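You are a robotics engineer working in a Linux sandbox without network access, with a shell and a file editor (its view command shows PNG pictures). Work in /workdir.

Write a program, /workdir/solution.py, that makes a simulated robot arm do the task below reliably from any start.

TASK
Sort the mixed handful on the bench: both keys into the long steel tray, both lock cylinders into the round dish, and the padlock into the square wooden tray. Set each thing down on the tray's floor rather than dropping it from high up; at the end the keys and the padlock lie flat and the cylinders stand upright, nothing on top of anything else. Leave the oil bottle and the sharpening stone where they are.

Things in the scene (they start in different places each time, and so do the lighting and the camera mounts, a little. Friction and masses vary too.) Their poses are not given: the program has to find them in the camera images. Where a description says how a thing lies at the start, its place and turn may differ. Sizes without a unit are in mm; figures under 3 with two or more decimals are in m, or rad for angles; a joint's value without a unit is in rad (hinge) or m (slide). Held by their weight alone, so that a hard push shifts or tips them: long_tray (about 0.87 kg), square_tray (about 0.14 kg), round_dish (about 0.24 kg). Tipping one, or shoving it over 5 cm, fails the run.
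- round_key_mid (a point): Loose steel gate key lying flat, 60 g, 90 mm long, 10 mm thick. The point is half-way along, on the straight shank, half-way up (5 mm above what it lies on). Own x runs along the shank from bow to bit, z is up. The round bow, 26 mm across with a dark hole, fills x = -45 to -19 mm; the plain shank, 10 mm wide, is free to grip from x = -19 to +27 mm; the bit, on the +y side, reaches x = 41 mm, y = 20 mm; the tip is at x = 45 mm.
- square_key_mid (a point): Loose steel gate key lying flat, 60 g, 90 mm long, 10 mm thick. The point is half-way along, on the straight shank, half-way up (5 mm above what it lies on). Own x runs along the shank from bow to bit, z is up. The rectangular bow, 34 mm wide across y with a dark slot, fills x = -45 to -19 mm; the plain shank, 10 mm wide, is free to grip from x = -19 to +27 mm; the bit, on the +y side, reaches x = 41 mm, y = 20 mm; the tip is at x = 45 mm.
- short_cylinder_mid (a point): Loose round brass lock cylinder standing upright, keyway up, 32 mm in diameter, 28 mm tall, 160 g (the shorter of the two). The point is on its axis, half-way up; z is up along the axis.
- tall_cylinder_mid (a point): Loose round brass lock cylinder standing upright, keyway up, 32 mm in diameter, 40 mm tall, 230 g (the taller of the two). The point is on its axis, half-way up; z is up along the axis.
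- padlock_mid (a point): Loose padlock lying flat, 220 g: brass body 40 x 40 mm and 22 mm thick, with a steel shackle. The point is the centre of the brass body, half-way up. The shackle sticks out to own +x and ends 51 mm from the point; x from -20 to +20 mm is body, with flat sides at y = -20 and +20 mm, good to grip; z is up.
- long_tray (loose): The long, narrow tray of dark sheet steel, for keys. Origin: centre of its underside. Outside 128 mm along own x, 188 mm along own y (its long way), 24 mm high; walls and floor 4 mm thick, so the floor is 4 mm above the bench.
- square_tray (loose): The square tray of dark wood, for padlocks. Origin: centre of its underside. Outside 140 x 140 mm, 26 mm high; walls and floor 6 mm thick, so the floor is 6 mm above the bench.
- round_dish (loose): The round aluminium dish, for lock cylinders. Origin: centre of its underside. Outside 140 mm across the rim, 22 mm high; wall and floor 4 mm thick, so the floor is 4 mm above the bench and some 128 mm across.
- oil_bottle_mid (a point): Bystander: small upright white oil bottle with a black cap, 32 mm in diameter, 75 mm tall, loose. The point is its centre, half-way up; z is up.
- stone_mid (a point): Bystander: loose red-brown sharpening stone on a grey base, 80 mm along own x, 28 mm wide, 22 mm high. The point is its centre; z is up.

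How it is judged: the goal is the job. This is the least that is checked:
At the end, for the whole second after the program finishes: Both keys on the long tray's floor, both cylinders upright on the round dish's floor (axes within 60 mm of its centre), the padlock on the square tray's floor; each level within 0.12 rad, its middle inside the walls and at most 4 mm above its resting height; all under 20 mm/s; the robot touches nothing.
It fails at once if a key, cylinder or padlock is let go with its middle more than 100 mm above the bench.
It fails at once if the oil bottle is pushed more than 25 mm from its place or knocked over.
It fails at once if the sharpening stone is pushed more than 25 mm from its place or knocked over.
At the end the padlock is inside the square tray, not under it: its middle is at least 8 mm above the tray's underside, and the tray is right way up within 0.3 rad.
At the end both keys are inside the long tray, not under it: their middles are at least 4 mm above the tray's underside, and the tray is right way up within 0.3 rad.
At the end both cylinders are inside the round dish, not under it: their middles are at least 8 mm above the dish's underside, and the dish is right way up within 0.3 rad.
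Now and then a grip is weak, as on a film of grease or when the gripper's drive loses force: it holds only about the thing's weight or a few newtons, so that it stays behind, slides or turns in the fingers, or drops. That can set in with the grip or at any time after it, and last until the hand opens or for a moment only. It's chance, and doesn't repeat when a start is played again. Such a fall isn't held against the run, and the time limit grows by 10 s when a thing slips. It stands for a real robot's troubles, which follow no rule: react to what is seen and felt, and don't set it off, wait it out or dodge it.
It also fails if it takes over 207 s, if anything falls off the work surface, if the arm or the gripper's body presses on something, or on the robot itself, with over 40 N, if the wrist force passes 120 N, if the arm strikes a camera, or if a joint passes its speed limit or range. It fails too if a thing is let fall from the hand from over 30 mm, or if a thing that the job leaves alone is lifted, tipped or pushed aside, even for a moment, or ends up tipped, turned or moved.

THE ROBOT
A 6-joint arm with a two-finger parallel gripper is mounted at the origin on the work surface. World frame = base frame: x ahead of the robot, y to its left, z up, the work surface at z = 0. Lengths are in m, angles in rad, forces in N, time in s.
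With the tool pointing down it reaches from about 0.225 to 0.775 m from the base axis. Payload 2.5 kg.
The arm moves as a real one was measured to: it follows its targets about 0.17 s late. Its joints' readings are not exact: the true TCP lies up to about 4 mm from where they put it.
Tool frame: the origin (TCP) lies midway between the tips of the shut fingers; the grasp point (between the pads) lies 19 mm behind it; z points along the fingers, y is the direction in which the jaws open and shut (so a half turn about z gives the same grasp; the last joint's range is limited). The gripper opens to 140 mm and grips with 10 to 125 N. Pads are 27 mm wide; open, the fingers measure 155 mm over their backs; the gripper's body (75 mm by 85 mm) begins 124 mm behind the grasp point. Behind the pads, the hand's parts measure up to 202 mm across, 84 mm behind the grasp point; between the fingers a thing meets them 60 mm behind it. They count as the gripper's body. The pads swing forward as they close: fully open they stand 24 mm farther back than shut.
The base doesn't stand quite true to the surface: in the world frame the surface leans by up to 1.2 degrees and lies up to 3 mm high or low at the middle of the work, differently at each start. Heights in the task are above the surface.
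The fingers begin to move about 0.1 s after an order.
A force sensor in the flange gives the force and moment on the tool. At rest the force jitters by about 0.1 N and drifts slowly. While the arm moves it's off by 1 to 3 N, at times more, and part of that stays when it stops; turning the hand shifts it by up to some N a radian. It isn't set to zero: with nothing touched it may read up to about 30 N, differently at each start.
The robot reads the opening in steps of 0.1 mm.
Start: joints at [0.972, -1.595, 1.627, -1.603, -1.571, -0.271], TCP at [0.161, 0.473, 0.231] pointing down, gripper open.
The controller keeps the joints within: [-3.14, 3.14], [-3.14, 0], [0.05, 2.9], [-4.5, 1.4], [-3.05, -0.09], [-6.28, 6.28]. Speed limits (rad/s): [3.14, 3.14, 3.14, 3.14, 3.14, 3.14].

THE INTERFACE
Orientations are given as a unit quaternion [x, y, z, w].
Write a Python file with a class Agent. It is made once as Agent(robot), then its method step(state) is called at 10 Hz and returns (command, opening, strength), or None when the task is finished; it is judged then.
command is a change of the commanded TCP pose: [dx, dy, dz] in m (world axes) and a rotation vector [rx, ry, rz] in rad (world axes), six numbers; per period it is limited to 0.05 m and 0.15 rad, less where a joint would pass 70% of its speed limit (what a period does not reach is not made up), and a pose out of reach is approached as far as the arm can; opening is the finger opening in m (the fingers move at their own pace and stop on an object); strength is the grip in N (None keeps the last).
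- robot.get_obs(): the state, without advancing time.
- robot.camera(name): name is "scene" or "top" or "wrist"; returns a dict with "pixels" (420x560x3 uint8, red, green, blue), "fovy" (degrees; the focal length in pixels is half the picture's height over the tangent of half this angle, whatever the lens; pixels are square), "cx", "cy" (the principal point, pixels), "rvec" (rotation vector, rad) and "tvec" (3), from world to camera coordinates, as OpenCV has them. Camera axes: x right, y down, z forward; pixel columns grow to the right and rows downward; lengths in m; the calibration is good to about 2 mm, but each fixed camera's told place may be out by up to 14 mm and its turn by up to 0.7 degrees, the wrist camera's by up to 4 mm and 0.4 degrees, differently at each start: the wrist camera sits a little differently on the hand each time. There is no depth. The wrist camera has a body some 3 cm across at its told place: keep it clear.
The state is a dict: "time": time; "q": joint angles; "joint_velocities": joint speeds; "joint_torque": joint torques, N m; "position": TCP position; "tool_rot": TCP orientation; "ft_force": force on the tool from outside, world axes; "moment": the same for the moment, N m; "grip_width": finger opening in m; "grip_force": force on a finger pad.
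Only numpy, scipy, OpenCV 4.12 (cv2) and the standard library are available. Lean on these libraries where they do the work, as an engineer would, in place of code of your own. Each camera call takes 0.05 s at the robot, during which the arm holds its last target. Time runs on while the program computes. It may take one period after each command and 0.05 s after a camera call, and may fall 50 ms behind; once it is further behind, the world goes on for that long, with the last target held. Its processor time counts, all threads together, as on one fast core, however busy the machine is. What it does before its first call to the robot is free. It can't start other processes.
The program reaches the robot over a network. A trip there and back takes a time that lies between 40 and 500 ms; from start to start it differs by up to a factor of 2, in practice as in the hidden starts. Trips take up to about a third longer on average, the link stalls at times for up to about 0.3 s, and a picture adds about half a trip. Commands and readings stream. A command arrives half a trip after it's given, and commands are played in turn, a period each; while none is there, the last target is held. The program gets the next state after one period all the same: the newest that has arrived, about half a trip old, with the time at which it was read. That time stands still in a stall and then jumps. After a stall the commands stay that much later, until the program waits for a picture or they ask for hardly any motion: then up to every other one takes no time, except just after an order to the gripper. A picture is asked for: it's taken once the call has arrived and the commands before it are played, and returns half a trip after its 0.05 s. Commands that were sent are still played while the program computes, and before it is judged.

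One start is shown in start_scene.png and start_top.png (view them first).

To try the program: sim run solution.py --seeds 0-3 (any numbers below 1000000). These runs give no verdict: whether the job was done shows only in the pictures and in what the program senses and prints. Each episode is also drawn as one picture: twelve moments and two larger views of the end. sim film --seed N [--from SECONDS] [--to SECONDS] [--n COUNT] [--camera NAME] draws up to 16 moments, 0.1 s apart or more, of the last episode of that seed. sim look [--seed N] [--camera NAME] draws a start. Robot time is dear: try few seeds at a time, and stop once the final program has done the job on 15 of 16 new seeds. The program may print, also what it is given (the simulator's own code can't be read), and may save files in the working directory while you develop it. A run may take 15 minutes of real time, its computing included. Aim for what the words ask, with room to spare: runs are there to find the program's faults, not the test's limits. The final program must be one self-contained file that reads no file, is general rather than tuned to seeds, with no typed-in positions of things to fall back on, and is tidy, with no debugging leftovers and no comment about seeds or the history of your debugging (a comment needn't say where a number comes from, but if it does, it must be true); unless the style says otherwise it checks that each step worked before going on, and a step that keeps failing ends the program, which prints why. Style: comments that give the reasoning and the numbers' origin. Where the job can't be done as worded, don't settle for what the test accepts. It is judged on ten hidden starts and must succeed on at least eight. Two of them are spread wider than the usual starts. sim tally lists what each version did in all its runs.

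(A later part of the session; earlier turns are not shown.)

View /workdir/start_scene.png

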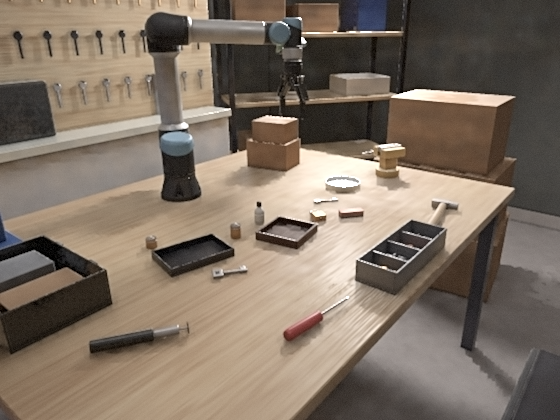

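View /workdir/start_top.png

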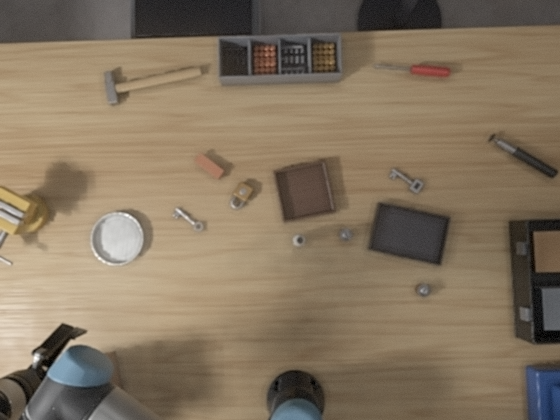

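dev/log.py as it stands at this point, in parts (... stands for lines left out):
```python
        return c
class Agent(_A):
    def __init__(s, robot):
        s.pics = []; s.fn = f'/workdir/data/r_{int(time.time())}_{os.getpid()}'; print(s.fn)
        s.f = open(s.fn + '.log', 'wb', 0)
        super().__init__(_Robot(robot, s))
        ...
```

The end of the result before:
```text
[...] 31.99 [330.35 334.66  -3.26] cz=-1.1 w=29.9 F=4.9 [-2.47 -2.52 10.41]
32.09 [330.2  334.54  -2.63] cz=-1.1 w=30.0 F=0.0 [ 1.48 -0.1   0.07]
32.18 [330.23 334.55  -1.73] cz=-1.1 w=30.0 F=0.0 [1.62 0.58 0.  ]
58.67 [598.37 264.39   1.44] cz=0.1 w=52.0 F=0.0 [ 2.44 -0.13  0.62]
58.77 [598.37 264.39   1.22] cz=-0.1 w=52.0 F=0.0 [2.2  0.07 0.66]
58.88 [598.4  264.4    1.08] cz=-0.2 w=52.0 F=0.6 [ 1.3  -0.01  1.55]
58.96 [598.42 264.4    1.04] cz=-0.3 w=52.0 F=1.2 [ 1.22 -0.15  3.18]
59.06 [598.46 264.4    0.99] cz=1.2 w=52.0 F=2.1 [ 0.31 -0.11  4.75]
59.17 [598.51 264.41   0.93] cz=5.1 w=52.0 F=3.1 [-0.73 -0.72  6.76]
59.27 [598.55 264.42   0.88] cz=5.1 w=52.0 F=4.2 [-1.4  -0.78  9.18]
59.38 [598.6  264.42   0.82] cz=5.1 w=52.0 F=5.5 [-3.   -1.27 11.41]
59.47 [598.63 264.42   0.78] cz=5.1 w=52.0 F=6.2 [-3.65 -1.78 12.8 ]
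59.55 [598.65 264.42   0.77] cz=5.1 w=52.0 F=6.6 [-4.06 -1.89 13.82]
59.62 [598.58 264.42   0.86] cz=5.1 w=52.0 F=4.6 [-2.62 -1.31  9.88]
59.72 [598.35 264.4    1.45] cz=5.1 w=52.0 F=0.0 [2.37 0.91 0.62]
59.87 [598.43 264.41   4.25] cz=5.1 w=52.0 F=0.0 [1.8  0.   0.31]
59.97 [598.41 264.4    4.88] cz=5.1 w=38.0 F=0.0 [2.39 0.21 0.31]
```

```bash
cd /workdir; cat > solution.py <<'E'
"""Sort two keys, two lock cylinders and a padlock into their trays.

The wrist camera does all the seeing: it is the sharpest, and what it measures is relative to the
hand, so the joints' errors largely cancel. A sweep finds every thing; each part is measured again
from straight above before it is gripped. Heights come from touch. Parts travel low and over bare
bench, the grip is watched all the way, and every set-down is checked in a picture.
"""
import collections
import functools
from dataclasses import dataclass

import cv2
import numpy as np
from scipy import ndimage, optimize, sparse
from scipy.spatial.transform import Rotation

cv2.setNumThreads(1)  # processor time counts over all threads, so more of them gain nothing

MM = 1e-3
TRAYS = {"long tray": 4 * MM, "round dish": 4 * MM, "square tray": 6 * MM}  # wall and floor thickness
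HOME = {"round key": "long tray", "square key": "long tray", "cylinder": "round dish", "padlock": "square tray"}

NEAREST, FARTHEST = 0.25, 0.76  # the stated reach of 0.225 to 0.775 m, less a margin
MIDDLE = np.array([0.5, 0.0])   # the middle of that reach, ahead of the robot
OPEN = 0.14
FIRM = 20.0          # N; some nine times the heaviest part's weight
LIGHT = 10.0         # N; the least there is, so that the floor can push a slipped part straight
CRUISE = 110 * MM    # the empty hand's height: over the 75 mm bottle even if the bench is 15 mm high
CARRY = 42 * MM      # a carried part's underside: 16 mm over the highest tray wall
TIPS = 1.5 * MM      # fingertips over the floor: well below the middle of a 10 mm shank
RELEASE = 12 * MM    # how much the fingers open to let go
LEAN = np.pi / 4     # leaning the hand from one side to the other turns a cylinder a quarter turn
SEEN = 0.35          # least score of a fit
BAND = 7 * MM        # width of the surround that a thing's colour is compared with
KNEE = 0.03          # edge strength (log brightness per cell) that counts half; wood grain is weaker
TRIES = 7            # per part


class Failure(Exception):
    """A step that cannot be made to work."""


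# ---------------------------------------------------------------- shapes

def turn(points, yaw):
    """Turn 2D points about the origin; yaw may be an array that broadcasts."""
    as_complex = np.ascontiguousarray(points, float).view(complex)
    return (as_complex * np.exp(1j * np.asarray(yaw))[..., None]).view(float)


def wrap(angle, period=2 * np.pi):
    return (angle + period / 2) % period - period / 2


def rect(x0, x1, y0, y1):
    """A rectangle given in mm, as a polygon in m."""
    return np.array([[x0, y0], [x1, y0], [x1, y1], [x0, y1]]) * MM


def disc(x, radius):
    """A circle on the x axis given in mm, as a polygon in m that starts on the -y side."""
    return ([x, 0] + turn([0, -radius], np.arange(32) * np.pi / 16)) * MM


def trace(polygon, step):
    """Evenly spaced points along a closed polygon, and its direction at each."""
    points, angles = [], []
    for a, b in zip(polygon, np.roll(polygon, -1, 0)):
        n = max(1, round(np.linalg.norm(b - a) / step))
        points.append(a + np.outer((np.arange(n) + 0.5) / n, b - a))
        angles.append(np.full(n, np.arctan2(*(b - a)[::-1])))
    return np.concatenate(points), np.concatenate(angles)


class Shape:
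    """A thing as seen from above, in its own frame. Numbers are given in mm.

    paint:   [(colour, polygons)], where it differs in colour from what is around it
    lines:   polygons along which the picture has edges
    face:    height of those outlines above what the thing lies on
    box:     footprint (x0, x1, y0, y1); `circular` makes it the circle inside that box
    period:  the turn after which it looks the same (0 for any turn)
    grips:   [(x, y, width, hand's yaw)], the best first
    toppled: a cylinder that does not stand keyway up
    """

    def __init__(self, kind, paint, lines, face, box, circular=False, period=2 * np.pi, grips=(), toppled=False):
        self.kind, self.paint, self.face = kind, paint, face * MM
        self.circular, self.period, self.toppled = circular, period, toppled
        self.grips = [(np.array([x, y]) * MM, width * MM, yaw) for x, y, width, yaw in grips]
        corners = rect(*box)
        self.middle, self.half = corners.mean(0), (corners[2] - corners[0]) / 2
        drawn = [polygon for _, polygons in paint for polygon in polygons] + lines
        self.radius = np.linalg.norm(np.vstack(drawn), axis=1).max()
        self.pitch = (2.5 if self.radius > 0.06 else 1.5) * MM  # cell of the coarse search
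        self.points, self.angles = map(np.concatenate, zip(*(trace(line, 1.5 * MM) for line in lines)))
        hull = cv2.convexHull(self.points.astype(np.float32))[:, 0]
        self.rim = disc(0, box[1])[::2] if circular else trace(cv2.approxPolyDP(hull, MM, True)[:, 0], 9 * MM)[0]

    def distance(self, points):
        """Signed distance of points in the own frame from the footprint."""
        if self.circular:
            return np.hypot(points[..., 0], points[..., 1]) - self.half[0]
        dx, dy = (np.abs(points[..., i] - self.middle[i]) - self.half[i] for i in (0, 1))
        return np.hypot(np.maximum(dx, 0), np.maximum(dy, 0)) + np.minimum(np.maximum(dx, dy), 0)


# Outer sizes are the task's. The small features (holes, the padlock's badge and shackle, the
# cylinder's plug, the bottle's cap) were read off magnified wrist pictures.

def tray_shape(kind, colour, x, y, height, period):
    """Both edges of the rim are modelled, as one line alone may settle on the wrong edge."""
    rims = [rect(d - x, x - d, d - y, y - d) if period else disc(0, x - d) for d in (0, TRAYS[kind] / MM)]
    return [Shape(kind, [(colour, rims[:1])], rims, height, (-x, x, -y, y), not period, period)]


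def key_shapes(kind, bow, hole):
    """The key as it lies at the start, and turned over. Gripped at x = 2 the 27 mm pads have 7 mm
    or more of free shank on either side; the other grips are for a key that lies by a wall."""
    half = np.abs(bow[:, 1]).max() / MM
    grips = [(2, 0, 10, 0), (-3, 0, 10, 0), (11, 0, 10, 0), (0, 0, 90, np.pi / 2), (-32, 0, 2 * half, 0)]
    shapes = []
    for side in (1, -1):
        solid = [p * [1, side] for p in (bow, rect(-19, 45, -4.7, 4.7), rect(27, 41, 5, 20))]
        box = (-45, 45, *sorted((-half * side, 20 * side)))
        shapes.append(Shape(kind, [("grey", solid)], solid + [hole], 8, box, grips=grips))
    return shapes


def cylinder_shapes():
    """Standing, the two cylinders share one model half-way between their heights: seen from above
    and gripped at the foot they need not be told apart. The steel top shows against wood; on the
    grey dish it takes a slanting view and the brass flank. Lying, own x points to the keyway."""
    top, box = [disc(0, 15), disc(0, 8.5)], (-16, 16, -16, 16)
    flank = np.vstack([disc(0, 17)[3:14], disc(10, 16)[13:2:-1]])
    around = [(0, 0, 32, yaw) for yaw in np.arange(12) * np.pi / 12]
    shapes = [Shape("cylinder", [("grey", top[:1])], top, 34, box, True, 0, around),
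              Shape("cylinder", [("brass", [flank])], top, 34, box, True, grips=around)]
    for half in (14, 20):
        body, cap = rect(-half, half - 6, -16, 16), rect(half - 6, half, -11, 11)
        shapes.append(Shape("cylinder", [("brass", [body]), ("grey", [cap])], [body], 22, (-half, half, -16, 16),
                            grips=[(0, 0, 32, 0), (0, 0, 2 * half, np.pi / 2)], toppled=True))
    return shapes


def padlock_shapes():
    body, badge = rect(-20, 20, -20, 20), disc(0, 9)
    shackle = np.array([[20, -16], [41, -16], [48, -10], [51, 0], [48, 10], [41, 16], [20, 16],
                        [20, 9], [39, 9], [44, 0], [39, -9], [20, -9]]) * MM
    # The shackle draws the centre of mass its way, so the grip is a little to that side.
    return [Shape("padlock", [("brass", [body]), ("grey", [shackle, badge])], [body, badge, shackle], 20,
                  (-20, 51, -20, 20), grips=[(2, 0, 40, 0), (-9, 0, 40, 0), (12, 0, 40, 0), (15.5, 0, 71, np.pi / 2)])]


SHAPES = {
    "long tray": tray_shape("long tray", "grey", 64, 94, 24, np.pi),
    "round dish": tray_shape("round dish", "grey", 70, 70, 22, 0),
    "square tray": tray_shape("square tray", "red", 70, 70, 26, np.pi / 2),
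    "stone": [Shape("stone", [("red", [rect(-40, 40, -14, 14)])], [rect(-40, 40, -14, 14)], 22,
                    (-40, 40, -14, 14), period=np.pi)],
    "bottle": [Shape("bottle", [("dark", [disc(0, 9)]), ("grey", [disc(0, 14)])], [disc(0, 9)], 75,
                     (-16, 16, -16, 16), True, 0)],
    "padlock": padlock_shapes(),
    "square key": key_shapes("square key", rect(-45, -19, -17, 17), rect(-38.5, -25.5, -9, 9)),
    "round key": key_shapes("round key", disc(-32, 13), disc(-32, 7)),
    "cylinder": cylinder_shapes(),
}


@dataclass(eq=False)
class Thing:
    shape: Shape
    xy: np.ndarray
    yaw: float
    score: float = 0.0

    @property
    def kind(self):
        return self.shape.kind

    def place(self, points):
        return self.xy + turn(points, self.yaw)

    def distance(self, points):
        return self.shape.distance(turn(points - self.xy, -self.yaw))

    def gap(self, points):
        """Least distance of each set of points from this thing; for a tray, from its wall."""
        d = self.distance(points)
        if self.kind in TRAYS:
            d = np.abs(d + TRAYS[self.kind] / 2) - TRAYS[self.kind] / 2
        return d.min(-1)


# ---------------------------------------------------------------- vision

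# What stands in for a colour on a background that would hide it.
PALETTES = {("long tray", "grey"): "bright", ("long tray", "brass"): "tinted",
            ("round dish", "grey"): "dark", ("round dish", "brass"): "tinted"}


class View:
    """One wrist picture, split into colour channels that shadows do not change."""

    def __init__(self, shot):
        self.rotation = Rotation.from_rotvec(shot["rvec"]).as_matrix()
        self.tvec = np.array(shot["tvec"], float)
        focal = shot["pixels"].shape[0] / 2 / np.tan(np.radians(shot["fovy"]) / 2)
        self.K = np.array([[focal, 0, shot["cx"]], [0, focal, shot["cy"]], [0, 0, 1]])
        # A shadow keeps the ratios of colours; +8 stops dark pixels' noise from blowing up.
        r, g, b = cv2.split(np.log(cv2.GaussianBlur(shot["pixels"].astype(np.float32), (0, 0), 0.6) + 8))
        self.channels = {"light": (r + 2 * g + b) / 4, "warm": r - b, "yellow": 2 * g - r - b}

    @property
    def eye(self):
        return -self.rotation.T @ self.tvec

    @property
    def aim(self):
        """The point of the bench in the middle of the picture."""
        return (self.eye - self.rotation[2] * self.eye[2] / self.rotation[2, 2])[:2]

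    def project(self, in_camera):
        p = in_camera @ self.K.T
        return p[..., :2] / p[..., 2:]

    def prepare(self, mount):
        """Apply the mount's correction, blank out the open hand and grade the colours from 0 to 1."""
        self.tvec = self.tvec + mount.shift
        light, warm, yellow = (self.channels[name] for name in ("light", "warm", "yellow"))
        clear = cv2.fillPoly(np.ones_like(light), [mount.hand], 0)
        # Most warm pixels are the bench, and grading against it takes out the lighting. In the
        # pictures wood is about 0.35 warm and steel 0; brass is about 0.15 yellower than the
        # bench, the stone and the square tray 0.15 to 0.3 less yellow, red plastic far less.
        wood = (clear > 0) & (warm > 0.15)
        bench_light, bench_warm, bench_yellow = (np.median(c[wood][::7]) for c in (light, warm, yellow))
        grey = np.clip((0.8 - warm / bench_warm) / 0.5, 0, 1)
        tint = yellow - bench_yellow
        self.channels.update(
            clear=clear, grey=grey,
            red=np.clip(-tint / 0.06 - 0.5, 0, 1) * (1 - grey) * (tint > -0.55),
            brass=np.clip(np.maximum(tint / 0.06, (warm - bench_warm) / 0.12) - 0.5, 0, 1) * (tint > -0.06),
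            tinted=np.clip(warm / bench_warm, 0, 1),
            dark=np.clip((bench_light - light) / 0.7, -0.5, 1.2),
            bright=np.clip(light - bench_light, -1.2, 0.2))
        return self


class Patch:
    """A square of a view, redrawn to scale on a level plane: columns along x, rows along y."""

    def __init__(self, view, centre, half, z, pitch):
        n = int(np.ceil(half / pitch))
        self.view, self.pitch = view, pitch
        self.size, self.origin = 2 * n + 1, centre - n * pitch
        to_camera = view.rotation @ [[pitch, 0, self.origin[0]], [0, pitch, self.origin[1]], [0, 0, z]]
        to_camera[:, 2] += view.tvec
        self.homography = view.K @ to_camera
        self.clear = self.channel("clear", cv2.BORDER_CONSTANT) > 0.99

    def channel(self, name, border=cv2.BORDER_REPLICATE):
        return cv2.warpPerspective(self.view.channels[name], self.homography, (self.size, self.size),
                                   flags=cv2.INTER_LINEAR | cv2.WARP_INVERSE_MAP, borderMode=border)

    def colour(self, name, tray):
        """The channel in which a colour stands out from the bench or from `tray`; 0 where hidden."""
        return self.channel(PALETTES.get((tray and tray.kind, name), name)) * self.clear

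    def edges(self, knee):
        return edge_field([self.channel("light"), self.channel("warm")], knee) * self.clear[..., None]

    def grid(self):
        steps = np.arange(self.size) * self.pitch
        return self.origin + np.stack(np.meshgrid(steps, steps), -1)


def edge_field(channels, knee):
    """Edges as (cos, sin) of twice their direction, so that it does not matter which side is the
    brighter, times a strength that saturates above `knee`, so that glints do not outvote the rest."""
    xx = yy = xy = 0
    for c in channels:
        gx, gy = (cv2.Scharr(c, cv2.CV_32F, *d, scale=1 / 32) for d in ((1, 0), (0, 1)))
        xx, yy, xy = xx + gx * gx, yy + gy * gy, xy + gx * gy
    size = np.sqrt(xx + yy) + 1e-6
    return np.dstack([yy - xx, -2 * xy]) / (size * (size + knee))[..., None]


def agreement(field, pixels, angles):
    """How well edges at `pixels` that run at `angles` are borne out: 1 at best, 0 by chance."""
    found = cv2.remap(field, pixels[None].astype(np.float32), None, cv2.INTER_LINEAR)[0]
    return (found[:, 0] @ np.cos(2 * angles) + found[:, 1] @ np.sin(2 * angles)) / len(angles)


def simplex(cost, start, step):
    """Minimise over three parameters in mm, to a tenth of a mm."""
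    options = {"initial_simplex": np.vstack([start, start + step * np.eye(3)]), "xatol": 0.1, "fatol": 2e-3}
    return optimize.minimize(cost, start, method="Nelder-Mead", options=options)


class Mount:
    """Where the wrist camera really sits, from where the open fingers show in its pictures.

    Its told place may be out by 4 mm and 0.4 degrees. A shift that puts the pads' outline where
    it is seen cancels both at the depth of the fingertips, which is where the work is done.
    `state` is the arm at rest where the last view was taken."""

    def __init__(self, views, state):
        view = views[-1]
        to_camera = view.rotation @ Rotation.from_quat(state["tool_rot"]).as_matrix()
        tcp = view.rotation @ state["position"] + view.tvec
        # The silhouette of a fully open pad (27 mm wide, 7.5 mm thick, 24 mm back), tool frame.
        outline = np.array([[13.5, 77.5, -49], [13.5, 77.5, -24], [13.5, 70, -24],
                            [-13.5, 70, -24], [-13.5, 70, -49]]) * MM
        pads = np.stack([outline * [1, side, 1] for side in (-1, 1)]) @ to_camera.T + tcp
        along = np.linspace(0.1, 0.9, 12)[:, None, None, None]
        points = (pads[:, :-1] + along * np.diff(pads, axis=1)).reshape(-1, 3)
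        runs = np.diff(view.project(pads), axis=1)
        angles = np.tile(np.arctan2(runs[..., 1], runs[..., 0]).ravel(), len(along))
        # The fingers stay put from picture to picture while the background averages out.
        lights = [v.channels["light"] for v in views]
        field = edge_field([np.mean([np.minimum(light, np.median(light)) for light in lights], 0)], 0.15)

        def misfit(shift):
            return -agreement(field, view.project(points + shift * MM), angles)

        steps = np.arange(-7.5, 7.6, 0.75)
        start = min((np.array([x, y, z]) for x in steps for y in steps for z in (-5, -2, 1)), key=misfit)
        best = simplex(misfit, start, 0.7)
        if -best.fun < 0.15:  # good fits scored about 0.35, false ones 0.03
            raise Failure("cannot make out the fingers in the wrist pictures")
        self.shift = best.x * MM
        # The hand's outline in pixels from each pad's tip, read off a picture, with a margin.
        left, right = view.project(pads[:, 2] + self.shift)
        self.hand = np.vstack([
            left + [[-200, 20], [-75, 30], [-15, -8], [8, -8], [12, 48], [-35, 95], [5, 135], [30, 145]],
            right + [[-70, 145], [-40, 132], [20, 95], [-10, 48], [-8, -8], [15, -8], [75, 45], [250, 50]],
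            [[700, 500], [-100, 500]]]).astype(np.int32)


def stencil(polygons, yaw, pitch, n):
    """Weights that give the mean over the polygons less the mean over a band around them."""
    fine = 3
    mask = np.zeros((fine * (2 * n + 1),) * 2, np.uint8)
    for polygon in polygons:
        pixels = (turn(polygon, yaw) / pitch + n) * fine + (fine - 1) / 2
        cv2.fillPoly(mask, [np.round(pixels * 16).astype(np.int32)], 1, shift=4)
    band = (cv2.distanceTransform(1 - mask, cv2.DIST_L2, 3) < BAND / pitch * fine) & (mask == 0)
    weights = (mask / mask.sum() - band / band.sum()).astype(np.float32)
    return cv2.resize(weights, (2 * n + 1,) * 2, interpolation=cv2.INTER_AREA) * fine ** 2


@functools.cache
def templates(shape, pitch):
    """The half-size in cells and, for each turn, the colour stencils and the edge pattern.
    A step of turn moves the outermost point by about three cells."""
    n = int(np.ceil((shape.radius + BAND) / pitch))
    turns = []
    for yaw in np.linspace(0, shape.period, max(1, int(shape.period * shape.radius / (3 * pitch))), endpoint=False):
        lines = np.zeros((2 * n + 1, 2 * n + 1, 2), np.float32)
        col, row = np.round(turn(shape.points, yaw) / pitch + n).astype(int).T
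        np.add.at(lines, (row, col), turn([1 / len(col), 0], 2 * (shape.angles + yaw)))
        colours = [stencil(polygons, yaw, pitch, n) / len(shape.paint) for _, polygons in shape.paint]
        turns.append((yaw, colours + list(cv2.split(lines))))
    return n, turns


def candidates(view, shape, centre, reach, base, others=(), tray=None, count=1, wide=False):
    """The `count` best distinct poses within `reach` of `centre`, lying at height `base`, outside
    the `others` and, if one is given, inside `tray`. A `wide` search saves time by a coarser
    grid and by going on colour alone."""
    pitch = shape.pitch * (3 if wide else 1)
    n, turns = templates(shape, pitch)
    patch = Patch(view, centre, reach + n * pitch, base + shape.face, pitch)
    layers = [patch.colour(name, tray) for name, _ in shape.paint]
    if not wide:
        layers += cv2.split(cv2.GaussianBlur(patch.edges(KNEE), (0, 0), 0.8))
    maps = [sum(cv2.matchTemplate(layer, pattern, cv2.TM_CCORR) for layer, pattern in zip(layers, patterns))
            for _, patterns in turns]
    best, which = np.max(maps, 0), np.argmax(maps, 0)
    grid = patch.grid()[n:-n, n:-n]
    best[np.linalg.norm(grid, axis=-1) > FARTHEST + 0.04] = 0
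    if tray:
        best[tray.distance(grid) > 0] = 0
    for other in others:
        best[other.distance(grid) < 3 * MM] = 0
    found = []
    for _ in range(count):
        at = np.unravel_index(best.argmax(), best.shape)
        found.append(Thing(shape, grid[at], turns[which[at]][0], best[at]))
        best[np.linalg.norm(grid - grid[at], axis=-1) < shape.half.min()] = 0
    return [thing for thing in found if thing.score > 0.15]


def refine(view, guess, base, tray):
    """Fit a thing's edges to a fraction of a pixel. The score, 1 at best, is half for its
    colours and half for its edges."""
    shape = guess.shape
    patch = Patch(view, guess.xy, shape.radius + BAND + 8 * MM, base + shape.face, MM)
    middle = (guess.xy - patch.origin) / MM

    def yaw_of(p):  # the turn is counted in mm at the outermost point, like the shift
        return guess.yaw + p[2] * MM / shape.radius * (shape.period > 0)

    def misfit(p, field):
        return -agreement(field, middle + p[:2] + turn(shape.points, yaw_of(p)) / MM, shape.angles + yaw_of(p))

    sharp, p = patch.edges(3 * KNEE), np.zeros(3)
    for field, step in ((cv2.GaussianBlur(sharp, (0, 0), 1.2), 1.2), (sharp, 0.5)):
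        p = simplex(lambda q: misfit(q, field) + 1e-3 * q @ q, p, step).x
    n = int(np.ceil((shape.radius + BAND) / MM))
    colours = [np.sum(cv2.getRectSubPix(patch.colour(name, tray), (2 * n + 1,) * 2, tuple(middle + p[:2]))
                      * stencil(polygons, yaw_of(p), MM, n)) for name, polygons in shape.paint]
    score = (np.mean(np.minimum(colours, 1)) - misfit(p, patch.edges(KNEE))) / 2
    return Thing(shape, guess.xy + p[:2] * MM, yaw_of(p), score)


def fit(view, shape, centre, reach, base, others=(), tray=None):
    """The best pose of a shape near `centre`, as a list of one or none."""
    return [refine(view, guess, base, tray) for guess in candidates(view, shape, centre, reach, base, others, tray)]


def search(views, shape, count, others, bench):
    """Fits of the likeliest few places for a shape anywhere in the views."""
    guesses = [(guess, view) for view in views for guess in candidates(
        view, shape, view.aim, 0.45 * view.eye[2], bench(view.aim), others, count=count, wide=True)]
    guesses.sort(key=lambda pair: -pair[0].score)
    return [thing for guess, view in guesses[:count + 2]
            for thing in fit(view, shape, guess.xy, 8 * MM, bench(guess.xy), others)]


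def identify(views, bench):
    """Find everything in the sweep's pictures. Large things go first and bar their ground to the
    small ones, so that a key's bow, say, is not taken for a cylinder. Among things that look
    alike, the best fit is settled first."""
    things = []
    for group in (list(TRAYS), ["stone", "padlock", "square key", "round key"], ["bottle", "cylinder", "cylinder"]):
        fits = [thing for kind in dict.fromkeys(group)
                for thing in search(views, SHAPES[kind][0], 2 * group.count(kind), things, bench)]
        for thing in sorted(fits, key=lambda t: -t.score):
            if thing.score > SEEN and thing.kind in group and all(t.distance(thing.xy) > 10 * MM for t in things):
                group.remove(thing.kind)
                things.append(thing)
        if group:
            raise Failure("cannot find the " + " and the ".join(group))
    return things


# ---------------------------------------------------------------- the bench's height

class Bench:
    """The bench's height as the arm's own readings have it: a leaning plane plus a gentle warp
    from the joints' errors, estimated by Gaussian-process regression on the touches so far."""

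    def __init__(self):
        self.places, self.heights = np.zeros((0, 2)), []

    @staticmethod
    def kernel(a, b):
        # 2.5 standard deviations cover the stated worst case: 3 + 4 mm of offset, 1.2 degrees of
        # lean. The warp is taken as 0.7 mm over 0.25 m.
        apart = np.linalg.norm(a[:, None] - b, axis=-1)
        return ((3 * MM) ** 2 + 0.011 ** 2 * (a - MIDDLE) @ (b - MIDDLE).T
                + (0.7 * MM) ** 2 * np.exp(-0.5 * (apart / 0.25) ** 2))

    def estimate(self, xy):
        """The height at xy, and a margin that the true height should not exceed it by."""
        at = np.array([xy])
        cross = self.kernel(self.places, at)[:, 0]
        noise = (0.4 * MM) ** 2 * np.eye(len(cross))
        weights = np.linalg.solve(self.kernel(self.places, self.places) + noise, cross)
        return weights @ self.heights, 2.5 * np.sqrt(self.kernel(at, at)[0, 0] - weights @ cross) + MM

    def __call__(self, xy):
        return self.estimate(xy)[0]

    def add(self, xy, height):
        """Take in a touch, unless it is so far off that it was on something else."""
        expected, margin = self.estimate(xy)
        if abs(height - expected) < margin:
            self.places = np.vstack([self.places, xy])
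            self.heights.append(height)


# ---------------------------------------------------------------- planning

def setback(opening):
    """How far the fingertips stand behind the TCP: the arc of a 100 mm link that leaves them
    24 mm back when fully open."""
    return 0.1 * (np.sqrt(1 - 0.05 ** 2) - np.sqrt(1 - (opening / 0.2 - 0.05) ** 2))


def hand_outline(xy, yaw, opening, high=False):
    """Points around the two pads or, `high` enough to matter only to the bottle, the knuckles."""
    half, thick = (20, 30) if high else (14, 8)
    corners = rect(-half, half, 0, thick)
    side = np.vstack([corners, trace(corners, 9 * MM)[0]]) + [0, opening / 2]
    return np.asarray(xy)[..., None, :] + turn(np.vstack([side, -side]), np.asarray(yaw)[..., None])


def hand_room(xy, yaw, opening, things):
    """Distance from the lowered fingers to the nearest of the things."""
    pads, knuckles = (hand_outline(xy, yaw, opening, high) for high in (False, True))
    return np.min([t.gap(knuckles if t.kind == "bottle" else pads) for t in things], 0)


def effort(yaw, now):
    """A turn's cost in terms of room; it rises steeply where the last joint would wind up."""
    return 2 * MM * np.abs(yaw - now) + 0.1 * np.maximum(np.abs(yaw) - 4.2, 0)


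def nearby(yaw, now):
    """Of the two yaws that give the same grip, the one that is easier to reach."""
    return min(now + wrap(yaw - now, np.pi) + np.array([0, -np.pi, np.pi]), key=lambda a: effort(a, now))


Grip = collections.namedtuple("Grip", "xy yaw width opening room")


def plan_grip(part, others, now):
    """The grip that leaves the fingers room, preferring a shape's first grips and a wide opening."""
    options = []
    for rank, (point, width, twist) in enumerate(part.shape.grips):
        xy, yaw = part.place(point), nearby(part.yaw + twist, now)
        for slack in (10 * MM, 4 * MM):
            room = hand_room(xy, yaw, width + 2 * slack, others)
            merit = min(room, 15 * MM) + 0.8 * slack + 10 * min(room - 2 * MM, 0) - effort(yaw, now)
            merit -= 0 if part.shape.circular else 6 * MM * rank
            options.append((merit, Grip(xy, yaw, width, width + 2 * slack, room)))
    return max(options, key=lambda option: option[0])[1]


def plan_place(part, grip, tray, others):
    """The part's pose in the tray that leaves most room around it and the opening fingers.
    A partner still to come is allowed for as the mirror image through the tray's centre."""
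    shape, twist = part.shape, grip.yaw - part.yaw
    steps = np.arange(-48, 49, 4) * MM
    spots = np.stack(np.meshgrid(steps, steps), -1).reshape(-1, 2)
    spots = spots[tray.shape.distance(spots) < -TRAYS[tray.kind] - shape.half.min()]
    turns = tray.yaw + np.arange(12) * np.pi / 6
    xy = np.repeat(tray.place(spots), len(turns), 0)
    yaw = np.tile(part.yaw + wrap(turns - part.yaw), len(spots))
    rim = xy[:, None] + turn(shape.rim, yaw[:, None])
    hand = xy + turn(grip.xy - part.xy, yaw - part.yaw), yaw + twist, grip.width + RELEASE
    near = [t for t in others if t.kind not in TRAYS and tray.distance(t.xy) < 0.08]
    room = np.min([-tray.distance(rim).max(1) - TRAYS[tray.kind], hand_room(*hand, near + [tray])]
                  + [t.gap(rim) for t in near], 0)
    if any(HOME.get(t.kind) == tray.kind and tray.distance(t.xy) > 0 for t in others):
        mirrored = 2 * tray.xy - np.concatenate([rim, hand_outline(*hand)], 1)
        room = np.minimum(room, shape.distance(turn(mirrored - xy[:, None], -yaw[:, None])).min(1))
    best = np.argmax(np.minimum(room, 25 * MM) - effort(yaw + twist, grip.yaw))
    if room[best] < 2 * MM:
        raise Failure(f"no room for the {part.kind} in the {tray.kind}")
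    return Thing(shape, xy[best], yaw[best])


def leaning_room(xy, yaw, others):
    """Spare room for a hand that leans both ways along yaw. At 45 degrees the fingers clear
    everything but the bottle beyond 50 mm from the TCP, and the bottle beyond 130 mm."""
    room = []
    for thing in others:
        length, half_width = (0.13, 0.07) if thing.kind == "bottle" else (0.05, 0.04)
        line = np.linspace(-length, length, 11)[:, None] * [1, 0]
        room.append(thing.distance(xy[..., None, :] + turn(line, np.asarray(yaw)[..., None])).min(-1) - half_width)
    return np.min(room, 0)


def can_lean(xy, yaw):
    """Whether the wrist stays well inside its reach when the hand leans both ways along yaw:
    ahead of the robot, and roughly across the arm."""
    radius, azimuth = np.linalg.norm(xy, axis=-1), np.arctan2(xy[..., 1], xy[..., 0])
    return (radius > 0.27) & (radius < 0.6) & (np.abs(xy[..., 1]) < 0.22) & (np.abs(np.cos(yaw - azimuth)) < 0.4)


def plan_clearing(part, others):
    """A pose on bare bench in which a toppled cylinder can be stood up."""
    xy = np.stack(np.meshgrid(np.arange(0.29, 0.58, 0.01), np.arange(-0.2, 0.21, 0.02)), -1).reshape(-1, 2)
    yaw = part.yaw + wrap(np.arctan2(xy[:, 1], xy[:, 0]) + np.pi / 2 - part.yaw, np.pi)
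    room = np.where(can_lean(xy, yaw), leaning_room(xy, yaw, others), -1)
    best = np.argmax(np.minimum(room, 0.04) - 0.02 * np.linalg.norm(xy - part.xy, axis=1))
    if room[best] < 0:
        raise Failure("no room on the bench to stand the cylinder up")
    return Thing(part.shape, xy[best], yaw[best])


def plan_route(start, goal, things):
    """A smooth path that keeps the load over bare bench where it can, so that a dropped part
    hits nothing, and that gives the bottle the widest berth. It stays among the known things
    or between them and the robot, away from whatever stands at the bench's edges."""
    step = 0.0125
    places = np.array([t.xy for t in things] + [start, goal])
    low, high = places.min(0) - [0.07, 0], places.max(0) + [0.03, 0]
    grid = np.stack(np.meshgrid(*(np.arange(a, b + step, step) for a, b in zip(low, high)), indexing="ij"), -1)
    radius = np.linalg.norm(grid, axis=-1)
    cost = 1 + 100.0 * ((radius < NEAREST + 0.03) | (radius > FARTHEST) | (grid[..., 0] < NEAREST))
    for thing in things:
        weight, berth = {"bottle": (60, 0.11), "stone": (20, 0.08), "cylinder": (20, 0.08)}.get(thing.kind, (5, 0.05))
        cost += weight * np.clip(1 - thing.distance(grid) / berth, 0, 1) ** 2
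    index = np.arange(cost.size).reshape(cost.shape)
    edges = []
    for dx, dy in ((1, 0), (0, 1), (1, 1), (1, -1), (2, 1), (2, -1), (1, 2), (1, -2)):
        a = index[:len(index) - dx, max(0, -dy):index.shape[1] - max(0, dy)].ravel()
        b = a + dx * index.shape[1] + dy
        edges.append((np.hypot(dx, dy) * (cost.flat[a] + cost.flat[b]), a, b))
    weights, a, b = map(np.concatenate, zip(*edges))
    cells = grid.reshape(-1, 2)
    first, last = (np.linalg.norm(cells - p, axis=1).argmin() for p in (start, goal))
    _, towards = sparse.csgraph.dijkstra(sparse.csr_matrix((weights, (a, b)), (cost.size,) * 2), False, last, True)
    path = [first]
    while path[-1] != last:
        path.append(towards[path[-1]])
    points = np.vstack([start, cells[path[1:-1]], goal])
    for _ in range(4):
        points[1:-1] = (points[:-2] + 2 * points[1:-1] + points[2:]) / 4
    return points


def plan_carry(part, grip, goal, others, bench):
    """TCP poses that take a gripped part to `goal`, and at which of them it could be set down."""
    swing = goal.yaw - part.yaw
    xy = plan_route(grip.xy, goal.xy + turn(grip.xy - part.xy, swing), others)
    done = np.r_[0, np.cumsum(np.linalg.norm(np.diff(xy, axis=0), axis=1) + 1e-6)]
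    turned = swing * done / done[-1]
    rim = xy[:, None] + turn(part.place(part.shape.rim) - grip.xy, turned[:, None])
    lift, bare = np.full(len(xy), CARRY), np.ones(len(xy), bool)
    for thing in others:
        hand = hand_outline(xy, grip.yaw + turned, grip.width + RELEASE, thing.kind == "bottle")
        room = thing.distance(np.concatenate([rim, hand], 1)).min(1)
        bare &= room > 15 * MM
        # Only these two are tall enough to be in the way; pass over them if there is no way round.
        over = {"bottle": 90 * MM, "cylinder": 58 * MM}.get(thing.kind, CARRY)
        lift[room < 10 * MM] = np.maximum(lift[room < 10 * MM], over)
    lift = ndimage.uniform_filter1d(ndimage.maximum_filter1d(lift, 7), 5)
    bare[[0, -1]] = True
    return np.c_[xy, [bench(p) for p in xy] + lift + TIPS, grip.yaw + turned, np.zeros(len(xy))], bare


# ---------------------------------------------------------------- the arm

def orientation(pose):
    return Rotation.from_euler("ZYX", [pose[3], pose[4], np.pi])


class Arm:
    """Motions as generators that yield one command a period.
    A pose is (x, y, z, yaw, pitch); at pitch 0 the tool points down with its x axis along yaw."""

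    def __init__(self, state):
        self.state, self.history = state, [state]
        x_axis = Rotation.from_quat(state["tool_rot"]).apply([1, 0, 0])
        self.pose = np.r_[state["position"], np.arctan2(x_axis[1], x_axis[0]), 0.0]
        self.opening, self.strength = OPEN, FIRM

    def update(self, state):
        if state["time"] > self.state["time"]:
            self.history = self.history[-30:] + [state]
        self.state = state

    def push(self, readings=1):
        """The upward force on the tool, not zeroed."""
        return np.mean([s["ft_force"][2] for s in self.history[-readings:]])

    def send(self, pose):
        rotation = (orientation(pose) * orientation(self.pose).inv()).as_rotvec()
        command = np.r_[pose[:3] - self.pose[:3], rotation]
        self.pose = np.array(pose, float)
        return command, self.opening, self.strength

    def send_z(self, z):
        return self.send(np.r_[self.pose[:2], z, self.pose[3:]])

    def wait(self, periods):
        for _ in range(periods):
            yield self.send(self.pose)

    def follow(self, poses, speed, stop=None):
        """Run through the poses with eased ends. False if `stop` cut it short."""
        poses = np.vstack([self.pose, poses])
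        legs = np.diff(poses, axis=0)
        # The last joint turns by the hand's turn less the base's, and leaning swings several
        # joints. These rates keep them under the 2.2 rad/s at which commands are cut short.
        swing = np.diff(np.arctan2(poses[:, 1], poses[:, 0]))
        seconds = np.max([np.linalg.norm(legs[:, :3], axis=1) / speed, np.abs(legs[:, 3]) / 1.4,
                          np.abs(legs[:, 3] - swing) / 1.8, np.abs(swing) / 1.4, np.abs(legs[:, 4]) / 0.7], 0)
        clock = np.r_[0, np.cumsum(seconds + 1e-6)]
        n = int(np.ceil(clock[-1] / 0.1))
        progress = np.cumsum(np.convolve(np.ones(n), [1, 2, 2, 2, 1] if n > 2 else [1, 2, 1]))
        for t in progress / progress[-1] * clock[-1]:
            if stop and stop():
                return False
            yield self.send(np.array([np.interp(t, clock, column) for column in poses.T]))
        return True

    def move(self, xy, z, yaw, pitch=0.0, speed=0.4, stop=None):
        return (yield from self.follow([np.r_[xy, z, yaw, pitch]], speed, stop))

    def move_z(self, z, speed=0.2, stop=None):
        return (yield from self.move(self.pose[:2], z, *self.pose[3:], speed, stop))

    def settle(self):
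        """Wait until the readings have caught up with the commands."""
        for _ in range(25):
            if np.linalg.norm(self.state["position"] - self.pose[:3]) < 0.4 * MM:
                return
            yield self.send(self.pose)
        raise Failure("the arm does not reach its target")

    def fingers(self, opening):
        """Work the fingers and wait until they have arrived or stopped on something."""
        self.opening, before = opening, self.state["grip_width"]
        for _ in range(20):
            yield self.send(self.pose)
            last, now = (s["grip_width"] for s in self.history[-2:])
            if abs(now - opening) < MM or (abs(now - last) < 0.1 * MM and abs(now - before) > 2 * MM):
                return

    def creep(self, lowest, trigger, bound, free, stop=None):
        """Go down until the force is `trigger` above `free`. False at `lowest` or on `stop`.

        A reading is half a second or more behind its command, so the command is kept on a leash:
        never so far below the last reading that a contact could pass `bound`, whatever the link
        does. The arm's give grows with the square of its reach: contact measured 45 N/mm at
        0.27 m and 11 N/mm at 0.6 m."""
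        leash = bound * (1 / 140 + self.pose[:2] @ self.pose[:2] / 4.8) * MM
        for _ in range(300):
            if self.push() - free > trigger:
                return True
            if self.pose[2] <= lowest or (stop and stop()):
                return False
            yield self.send_z(np.clip(self.state["position"][2] - leash, self.pose[2] - leash / 5, self.pose[2]))
        raise Failure("the arm does not follow on the way down")

    def touch(self, expected, margin, wary=lambda: False):
        """Go down to `margin` above the expected TCP height, feel for contact and stop there.
        Returns the TCP height of contact. Once `wary`, something may be met early: the way down
        is then on the leash too, and presses on until what is met does not give."""
        free = self.push(3)
        if not (yield from self.move_z(expected + margin, 0.12, wary)):
            self.strength = LIGHT
            yield from self.creep(expected + margin, 25, 65, free)
        for _ in range(20):
            if self.state["position"][2] - self.pose[2] < 0.5 * MM or self.push() - free > 8:
                break
            yield self.send(self.pose)
        # Motion leaves up to 3 N behind, so zero again now that the arm is still, if it is free.
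        if self.push() - free < 8:
            free = self.push(2)
        if not (yield from self.creep(expected - margin - 8 * MM, 2.5, 28, free)):
            raise Failure("cannot feel the surface under the hand")
        # The readings themselves give way by 1 mm for every 140 N.
        contact = self.state["position"][2] + (self.push() - free) / 140 * MM
        yield self.send_z(contact + 0.2 * MM)
        return contact


class Hold:
    """Watches a grip. In a sound one the opening reads the same throughout and the pads' force
    stays within 0.3 N; any more than that means that it has weakened or the part has moved."""

    def __init__(self, arm, width):
        self.arm, self.width, self.force = arm, arm.state["grip_width"], arm.state["grip_force"]
        self.caught = abs(self.width - width) < 4 * MM and self.force > FIRM / 2
        self.slipped = False

    def slipping(self):
        state = self.arm.state
        self.slipped |= abs(state["grip_width"] - self.width) > 0.25 * MM or abs(state["grip_force"] - self.force) > 1.5
        return self.slipped

    def empty(self):
        return self.arm.state["grip_width"] < self.width - 3 * MM and self.arm.state["grip_force"] < 1

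    def last_held(self):
        """Where the TCP was at the last reading with the part in the fingers."""
        history = self.arm.history
        return next((s for s in history[::-1] if s["grip_width"] > self.width - MM), history[0])["position"][:2]


# ---------------------------------------------------------------- the job

class Agent:
    def __init__(self, robot):
        for shapes in SHAPES.values():  # free of charge before the first call to the robot
            for shape in shapes:
                templates(shape, shape.pitch)
                templates(shape, 3 * shape.pitch)
        self.robot, self.bench = robot, Bench()
        self.arm, self.mount, self.things = None, None, []
        self.job = self.run()

    def step(self, state):
        self.arm = self.arm or Arm(state)
        self.arm.update(state)
        try:
            return next(self.job, None)
        except Failure as reason:
            self.say(f"giving up: {reason}")
            return None

    def say(self, text):
        print(f"{self.arm.state['time']:5.1f} s  {text}")

    def run(self):
        yield from self.arm.move_z(self.arm.pose[2] + 0.03)  # rise first: boxes stand under the start
        views = yield from self.sweep()
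        yield from self.arm.settle()
        self.mount = Mount(views, self.arm.state)
        self.things = identify([view.prepare(self.mount) for view in views], self.bench)
        for tray in sorted(self.trays(), key=lambda t: t.xy[1]):
            yield from self.inspect(tray)
        tries = collections.Counter()
        while todo := [t for t in self.things if t.kind in HOME and not self.is_sorted(t)]:
            # Finish the part in hand, then go for the nearest.
            part = min(todo, key=lambda t: (not tries[t], np.linalg.norm(t.xy - self.arm.pose[:2])))
            tries[part] += 1
            if tries[part] > TRIES:
                raise Failure(f"the {part.kind} is still not in its tray after {TRIES} tries")
            yield from self.attempt(part)
            if self.is_sorted(part):
                self.say(f"the {part.kind} is in the {HOME[part.kind]}")
        self.say("all five parts are sorted")

    # -- what is known

    def others(self, thing):
        return [t for t in self.things if t is not thing]

    def trays(self):
        return [t for t in self.things if t.kind in TRAYS]

    def tray_under(self, xy):
        return next((tray for tray in self.trays() if tray.distance(xy) < 0), None)

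    def floor(self, xy):
        """Height above the bench of what a thing at xy lies on."""
        tray = self.tray_under(xy)
        return TRAYS[tray.kind] if tray else 0.0

    def is_propped(self, part):
        """Whether a part overlaps a wall or another thing, by more than the fits may be out."""
        rim, under = part.place(part.shape.rim), self.tray_under(part.xy)
        if under and under.distance(rim).max() > 1.5 * MM - TRAYS[under.kind]:
            return True
        return any(t.distance(rim).min() < -3 * MM for t in self.others(part) if t is not under)

    def is_sorted(self, part):
        tray = self.tray_under(part.xy)
        return bool(tray) and tray.kind == HOME[part.kind] and not part.shape.toppled and not self.is_propped(part)

    def adopt(self, thing, fits):
        """Take the best of the fits as the thing's pose; False if none is good enough."""
        best = max(fits, key=lambda t: t.score, default=None)
        if not best or best.score < SEEN:
            return False
        vars(thing).update(vars(best))
        return True

    # -- looking

    def picture(self):
        yield from self.arm.wait(2)  # the arm follows 0.17 s late
        return View(self.robot.camera("wrist"))

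    def sweep(self):
        """Pictures of the whole reach ahead of the robot. From this height each shows 0.4 m
        clear of the fingers, so at steps of 0.2 m every thing is whole in at least one."""
        views = []
        for y in np.linspace(0.32, -0.48, 5):
            yield from self.arm.move([MIDDLE[0], y], 0.38, np.pi / 2)
            views.append((yield from self.picture()))
        return views

    def look(self, xy, yaw, height, lead):
        """A picture with xy `lead` from the TCP towards the camera, which is 75 mm off the axis."""
        arm = self.arm
        clear = self.bench(arm.pose[:2]) + CRUISE
        if arm.pose[2] < clear - 0.01:
            yield from arm.move_z(clear)
        arm.opening, arm.strength = OPEN, FIRM
        stand = xy - turn([lead, 0], yaw)
        stand *= np.clip(np.linalg.norm(stand), NEAREST, FARTHEST - 0.01) / np.linalg.norm(stand)
        yield from arm.move(stand, self.bench(xy) + height, yaw)
        return (yield from self.picture()).prepare(self.mount)

    def spot(self, part, view, reach):
        """Fit a part around where it is thought to be; False if it is not there."""
        taken = [t for t in self.others(part) if t.kind not in TRAYS and not (t.kind in HOME and "key" in part.kind)]
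        bench, fits = self.bench(part.xy), []
        for tray in [None] + [t for t in self.trays() if t.distance(part.xy) < reach]:
            base = bench + (TRAYS[tray.kind] if tray else 0)
            for shape in SHAPES[part.kind]:
                fits += fit(view, shape, part.xy, reach, base, taken, tray)
        return self.adopt(part, fits)

    def inspect(self, tray):
        """Measure a tray and check the parts that should be in it."""
        inside = [t for t in self.things if t.kind in HOME and tray.distance(t.xy) < 0]
        slanting = inside and tray.kind == "round dish"
        view = yield from self.look(tray.xy, self.arm.pose[3], 0.17, -0.06 if slanting else 0.035)
        if not self.adopt(tray, fit(view, tray.shape, tray.xy, 0.04, self.bench(tray.xy))):
            raise Failure(f"the {tray.kind} is not where it was")
        for part in inside:
            if not self.spot(part, view, 0.015) and not self.spot(part, view, 0.08):
                yield from self.find(part)

    def find(self, part):
        """Search for a part that is not where it should be: close by, then everywhere."""
        for lead, reach in ((-0.04, 0.08), (0.075, 0.13)):
            view = yield from self.look(part.xy, self.arm.pose[3], 0.2, lead)
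            if self.spot(part, view, reach):
                return
        views = [view.prepare(self.mount) for view in (yield from self.sweep())]
        taken = [t for t in self.others(part) if t.kind not in TRAYS]
        if not self.adopt(part, [thing for shape in SHAPES[part.kind]
                                 for thing in search(views, shape, 1, taken, self.bench)]):
            raise Failure(f"cannot find the {part.kind}")

    def review(self, part):
        """See how a part has come to rest, and whether it has shifted a tray beside it."""
        for tray in self.trays():
            if tray.distance(part.xy) < 0.04:
                inside = tray.distance(part.xy) < 0
                yield from self.inspect(tray)
                if inside:
                    return
        yield from self.find(part)

    # -- handling

    def attempt(self, part):
        """Look at a part from straight above, where its height does not matter, and take it one
        step on: to its tray or, if it has toppled, to a clearing and there back on its foot."""
        others = self.others(part)
        view = yield from self.look(part.xy, plan_grip(part, others, self.arm.pose[3]).yaw, CRUISE, 0.075)
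        if not self.spot(part, view, 0.02):
            yield from self.find(part)
        elif part.shape.toppled and can_lean(part.xy, part.yaw) and leaning_room(part.xy, part.yaw, others) > -0.01:
            yield from self.stand_up(part)
        elif not self.is_sorted(part):
            yield from self.transfer(part)

    def close(self, width):
        """Grip. The fingers are sent only 8 mm past the part, enough for the full force, so that
        they do not flick a part that is sliding out."""
        yield from self.arm.wait(1)
        self.arm.strength = FIRM
        yield from self.arm.fingers(max(width - 8 * MM, 0))
        return Hold(self.arm, width)

    def transfer(self, part):
        arm, others = self.arm, self.others(part)
        grip = plan_grip(part, others, arm.pose[3])
        if part.shape.toppled:
            self.say("a cylinder lies on its side: taking it to a clearing")
            goal = plan_clearing(part, others)
        else:
            goal = plan_place(part, grip, next(t for t in others if t.kind == HOME[part.kind]), others)
        poses, bare = plan_carry(part, grip, goal, others, self.bench)
        awkward = grip.room < 2 * MM or self.is_propped(part)

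        # Feel for the surface with the fingers astride the part.
        arm.opening = grip.opening
        yield from arm.move(grip.xy, arm.pose[2], grip.yaw)
        height, margin = self.bench.estimate(grip.xy)
        rest = self.floor(grip.xy) - setback(grip.opening)
        if awkward:
            yield from arm.move_z(height + CARRY + 10 * MM)
        contact = yield from arm.touch(height + rest, margin, lambda: awkward)
        self.bench.add(grip.xy, contact - rest)
        # Fingers that stopped on a wall hold the part that much higher up.
        poses[:, 2] += self.bench(grip.xy) - height + max(contact - rest - height - margin, 0)
        yield arm.send_z(contact + setback(grip.opening) - setback(grip.width) + TIPS)
        hold = yield from self.close(grip.width)
        if not hold.caught:
            self.say(f"no firm grip on the {part.kind}")
            yield from arm.fingers(grip.opening)
            return

        # A slipping part may hang low or fall, so it goes down at the nearest bare spot on the route.
        if not ((yield from arm.move_z(poses[0, 2], 0.12, hold.slipping))
                and (yield from arm.follow(poses[1:], 0.22, hold.slipping))) and not hold.empty():
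            self.say(f"the {part.kind} is slipping: setting it down")
            here = np.linalg.norm(poses[:, :2] - arm.pose[:2], axis=1).argmin()
            there = min(np.flatnonzero(bare), key=lambda i: abs(i - here))
            if np.linalg.norm(poses[there, :2] - arm.pose[:2]) > (8 * MM if 0 < there < len(poses) - 1 else 0):
                yield from arm.follow(poses[np.linspace(here, there, abs(there - here) + 1, dtype=int)], 0.12, hold.empty)
        if not hold.empty():
            yield from self.set_down(hold, TIPS - setback(grip.width), awkward)
        swing = arm.pose[3] - grip.yaw
        dropped = hold.empty()
        part.xy = (hold.last_held() if dropped else arm.pose[:2]) + turn(part.xy - grip.xy, swing)
        part.yaw += swing
        if dropped:
            self.say(f"the {part.kind} has slipped out")
        else:
            yield from arm.fingers(hold.width + RELEASE)
        if dropped or self.tray_under(part.xy):
            yield from self.review(part)

    def set_down(self, hold, rest, awkward):
        """Lower a part, with the TCP `rest` above its underside, until it is felt to stand."""
        arm, xy = self.arm, self.arm.pose[:2]
        height, margin = self.bench.estimate(xy)
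        rest += self.floor(xy)
        if arm.pose[2] < height + rest + margin:
            margin = max(arm.pose[2] - height - rest, 0)
        contact = yield from arm.touch(height + rest, margin, lambda: awkward or hold.slipping(), hold.empty)
        if contact is not None and not (awkward or hold.slipped):
            self.bench.add(xy, contact - rest)

    def stand_up(self, part):
        """Grip a lying cylinder with the hand leaning to its keyway end, then lean the other way."""
        self.say("standing the cylinder up")
        arm = self.arm
        yaw = nearby(part.yaw, arm.pose[3])
        lean = LEAN * np.sign(np.cos(yaw - part.yaw))
        # With the TCP on the axis, 16 mm up, the corner of a leaning pad is 6.5 mm off the bench.
        corner, radius, opening = 13.5 * MM * np.sin(LEAN), 16 * MM, 52 * MM
        arm.opening = opening
        yield from arm.move(part.xy, arm.pose[2], yaw, lean)
        height, margin = self.bench.estimate(part.xy)
        ground = (yield from arm.touch(height + corner, margin + 2 * MM)) - corner
        yield from arm.move_z(ground + radius - 2 * MM)
        hold = yield from self.close(2 * radius)
        # 12 mm of lift lets the tall one's corner, 26 mm from its middle, swing past the bench.
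        if hold.caught and (yield from arm.move_z(ground + radius + 14 * MM, 0.1, hold.slipping)):
            yield from arm.move(part.xy, arm.pose[2], yaw, -lean, stop=hold.slipping)
        if hold.caught and not hold.empty():
            yield from arm.touch(ground + part.shape.half[0] - 2 * MM, 5 * MM, hold.slipping, hold.empty)
        yield from arm.fingers(opening)
        yield from arm.move_z(ground + CRUISE)
        yield from arm.move(part.xy, arm.pose[2], yaw)
        yield from self.find(part)
E
python3 - <<'E'
s=open('/workdir/solution.py').read()
s=s.replace('''    def touch(self, expected, margin, wary=lambda: False):''','''    def touch(self, expected, margin, wary=lambda: False, stop=lambda: False):''')
s=s.replace('''        Returns the TCP height of contact. Once''','''        Returns the TCP height of contact, or None on `stop`. Once''')
s=s.replace("25, 65, free)","25, 65, free, stop)")
s=s.replace('''        if not (yield from self.creep(expected - margin - 8 * MM, 2.5, 28, free)):
            raise''','''        if not (yield from self.creep(expected - margin - 8 * MM, 2.5, 28, free, stop)):
            if stop():
                return None
            raise''')
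open('/workdir/solution.py','w').write(s)
E
cat > dev/log.py <<'E'


import pickle, time, os
np.set_printoptions(precision=2, suppress=True)
_A = Agent
class _Robot:
    def __init__(s, r, a): s.r, s.a = r, a
    def get_obs(s): return s.r.get_obs()
    def camera(s, n):
        c = s.r.camera(n); s.a.np += 1
        with open(s.a.fn + '.pics', 'ab') as f: pickle.dump((n, c, s.a.arm.state), f)
        return c
class Agent(_A):
    def __init__(s, robot):
        s.np = -1; s.fn = f'/workdir/data/r_{int(time.time())}_{os.getpid()}'; print(s.fn)
        s.f = open(s.fn + '.log', 'wb', 0); s.t = open(s.fn + '.txt', 'w', 1)
        super().__init__(_Robot(robot, s))
        add = s.bench.add
        def add2(xy, h):
            m, sd = s.bench.estimate(xy); s.note(f'bench at {xy} {h*1e3:.1f} (pred {m*1e3:.1f} margin {sd*1e3:.1f})'); add(xy, h)
        s.bench.add = add2
    def step(s, st):
        r = super().step(st); s.f.write(pickle.dumps((st, s.arm.pose.copy(), s.arm.opening))); return r
    def note(s, t): s.t.write(f"{s.arm.state['time']:5.1f}    {t}\n")
    def say(s, t): super().say(t); s.note('>> ' + t)
    def adopt(s, t, fits):
        F = sorted(fits, key=lambda f: -f.score)
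        if F: s.note(f'pic {s.np} saw {t.kind} {F[0].xy*1e3} moved {(F[0].xy-t.xy)*1e3} yaw {F[0].yaw:.2f} scores ' + ' '.join(f'{SHAPES[t.kind].index(f.shape)}:{f.score:.2f}' for f in F[:5]))
        else: s.note(f'pic {s.np} no {t.kind}')
        return super().adopt(t, fits)
E
cat > dev/topple.py <<'E'


_B = Agent
class Agent(_B):
    """dev: lay each cylinder on its side at a clearing, and photograph it"""
    def attempt(s, part):
        if part.kind == 'cylinder' and not hasattr(part, 'done'):
            part.done = True
            goal = plan_clearing(part, s.others(part))
            g = globals(); pp = g['plan_place']; g['plan_place'] = lambda *a: goal
            yield from super().attempt(part)
            g['plan_place'] = pp
            arm = s.arm; xy = part.xy; yaw = nearby(goal.yaw, arm.pose[3]); z = s.bench(xy)
            yield from arm.move_z(z + CRUISE); arm.opening = 0.052
            yield from arm.move(xy, z + CRUISE, yaw, LEAN)
            yield from arm.move_z(z + 0.015)
            yield from s.close(0.032)
            yield from arm.move_z(z + 0.035); yield from arm.move(xy, z + 0.035, yaw, -LEAN)
            yield from arm.touch(z + 0.016, 0.008); yield from arm.fingers(0.052)
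            yield from arm.move_z(z + CRUISE); yield from arm.move(xy, z + CRUISE, yaw)
            s.say(f'laid down, keyway towards {yaw + np.pi:.2f}')
            yield from s.find(part)
        yield from super().attempt(part)
    def is_sorted(s, p): return p.kind != 'cylinder' or super().is_sorted(p)
E
cat solution.py dev/log.py dev/topple.py > dev/run.py; sim run dev/run.py --seeds 0-1; for f in $(ls -t data/*.txt | head -2); do echo $f; cat $f; done
```

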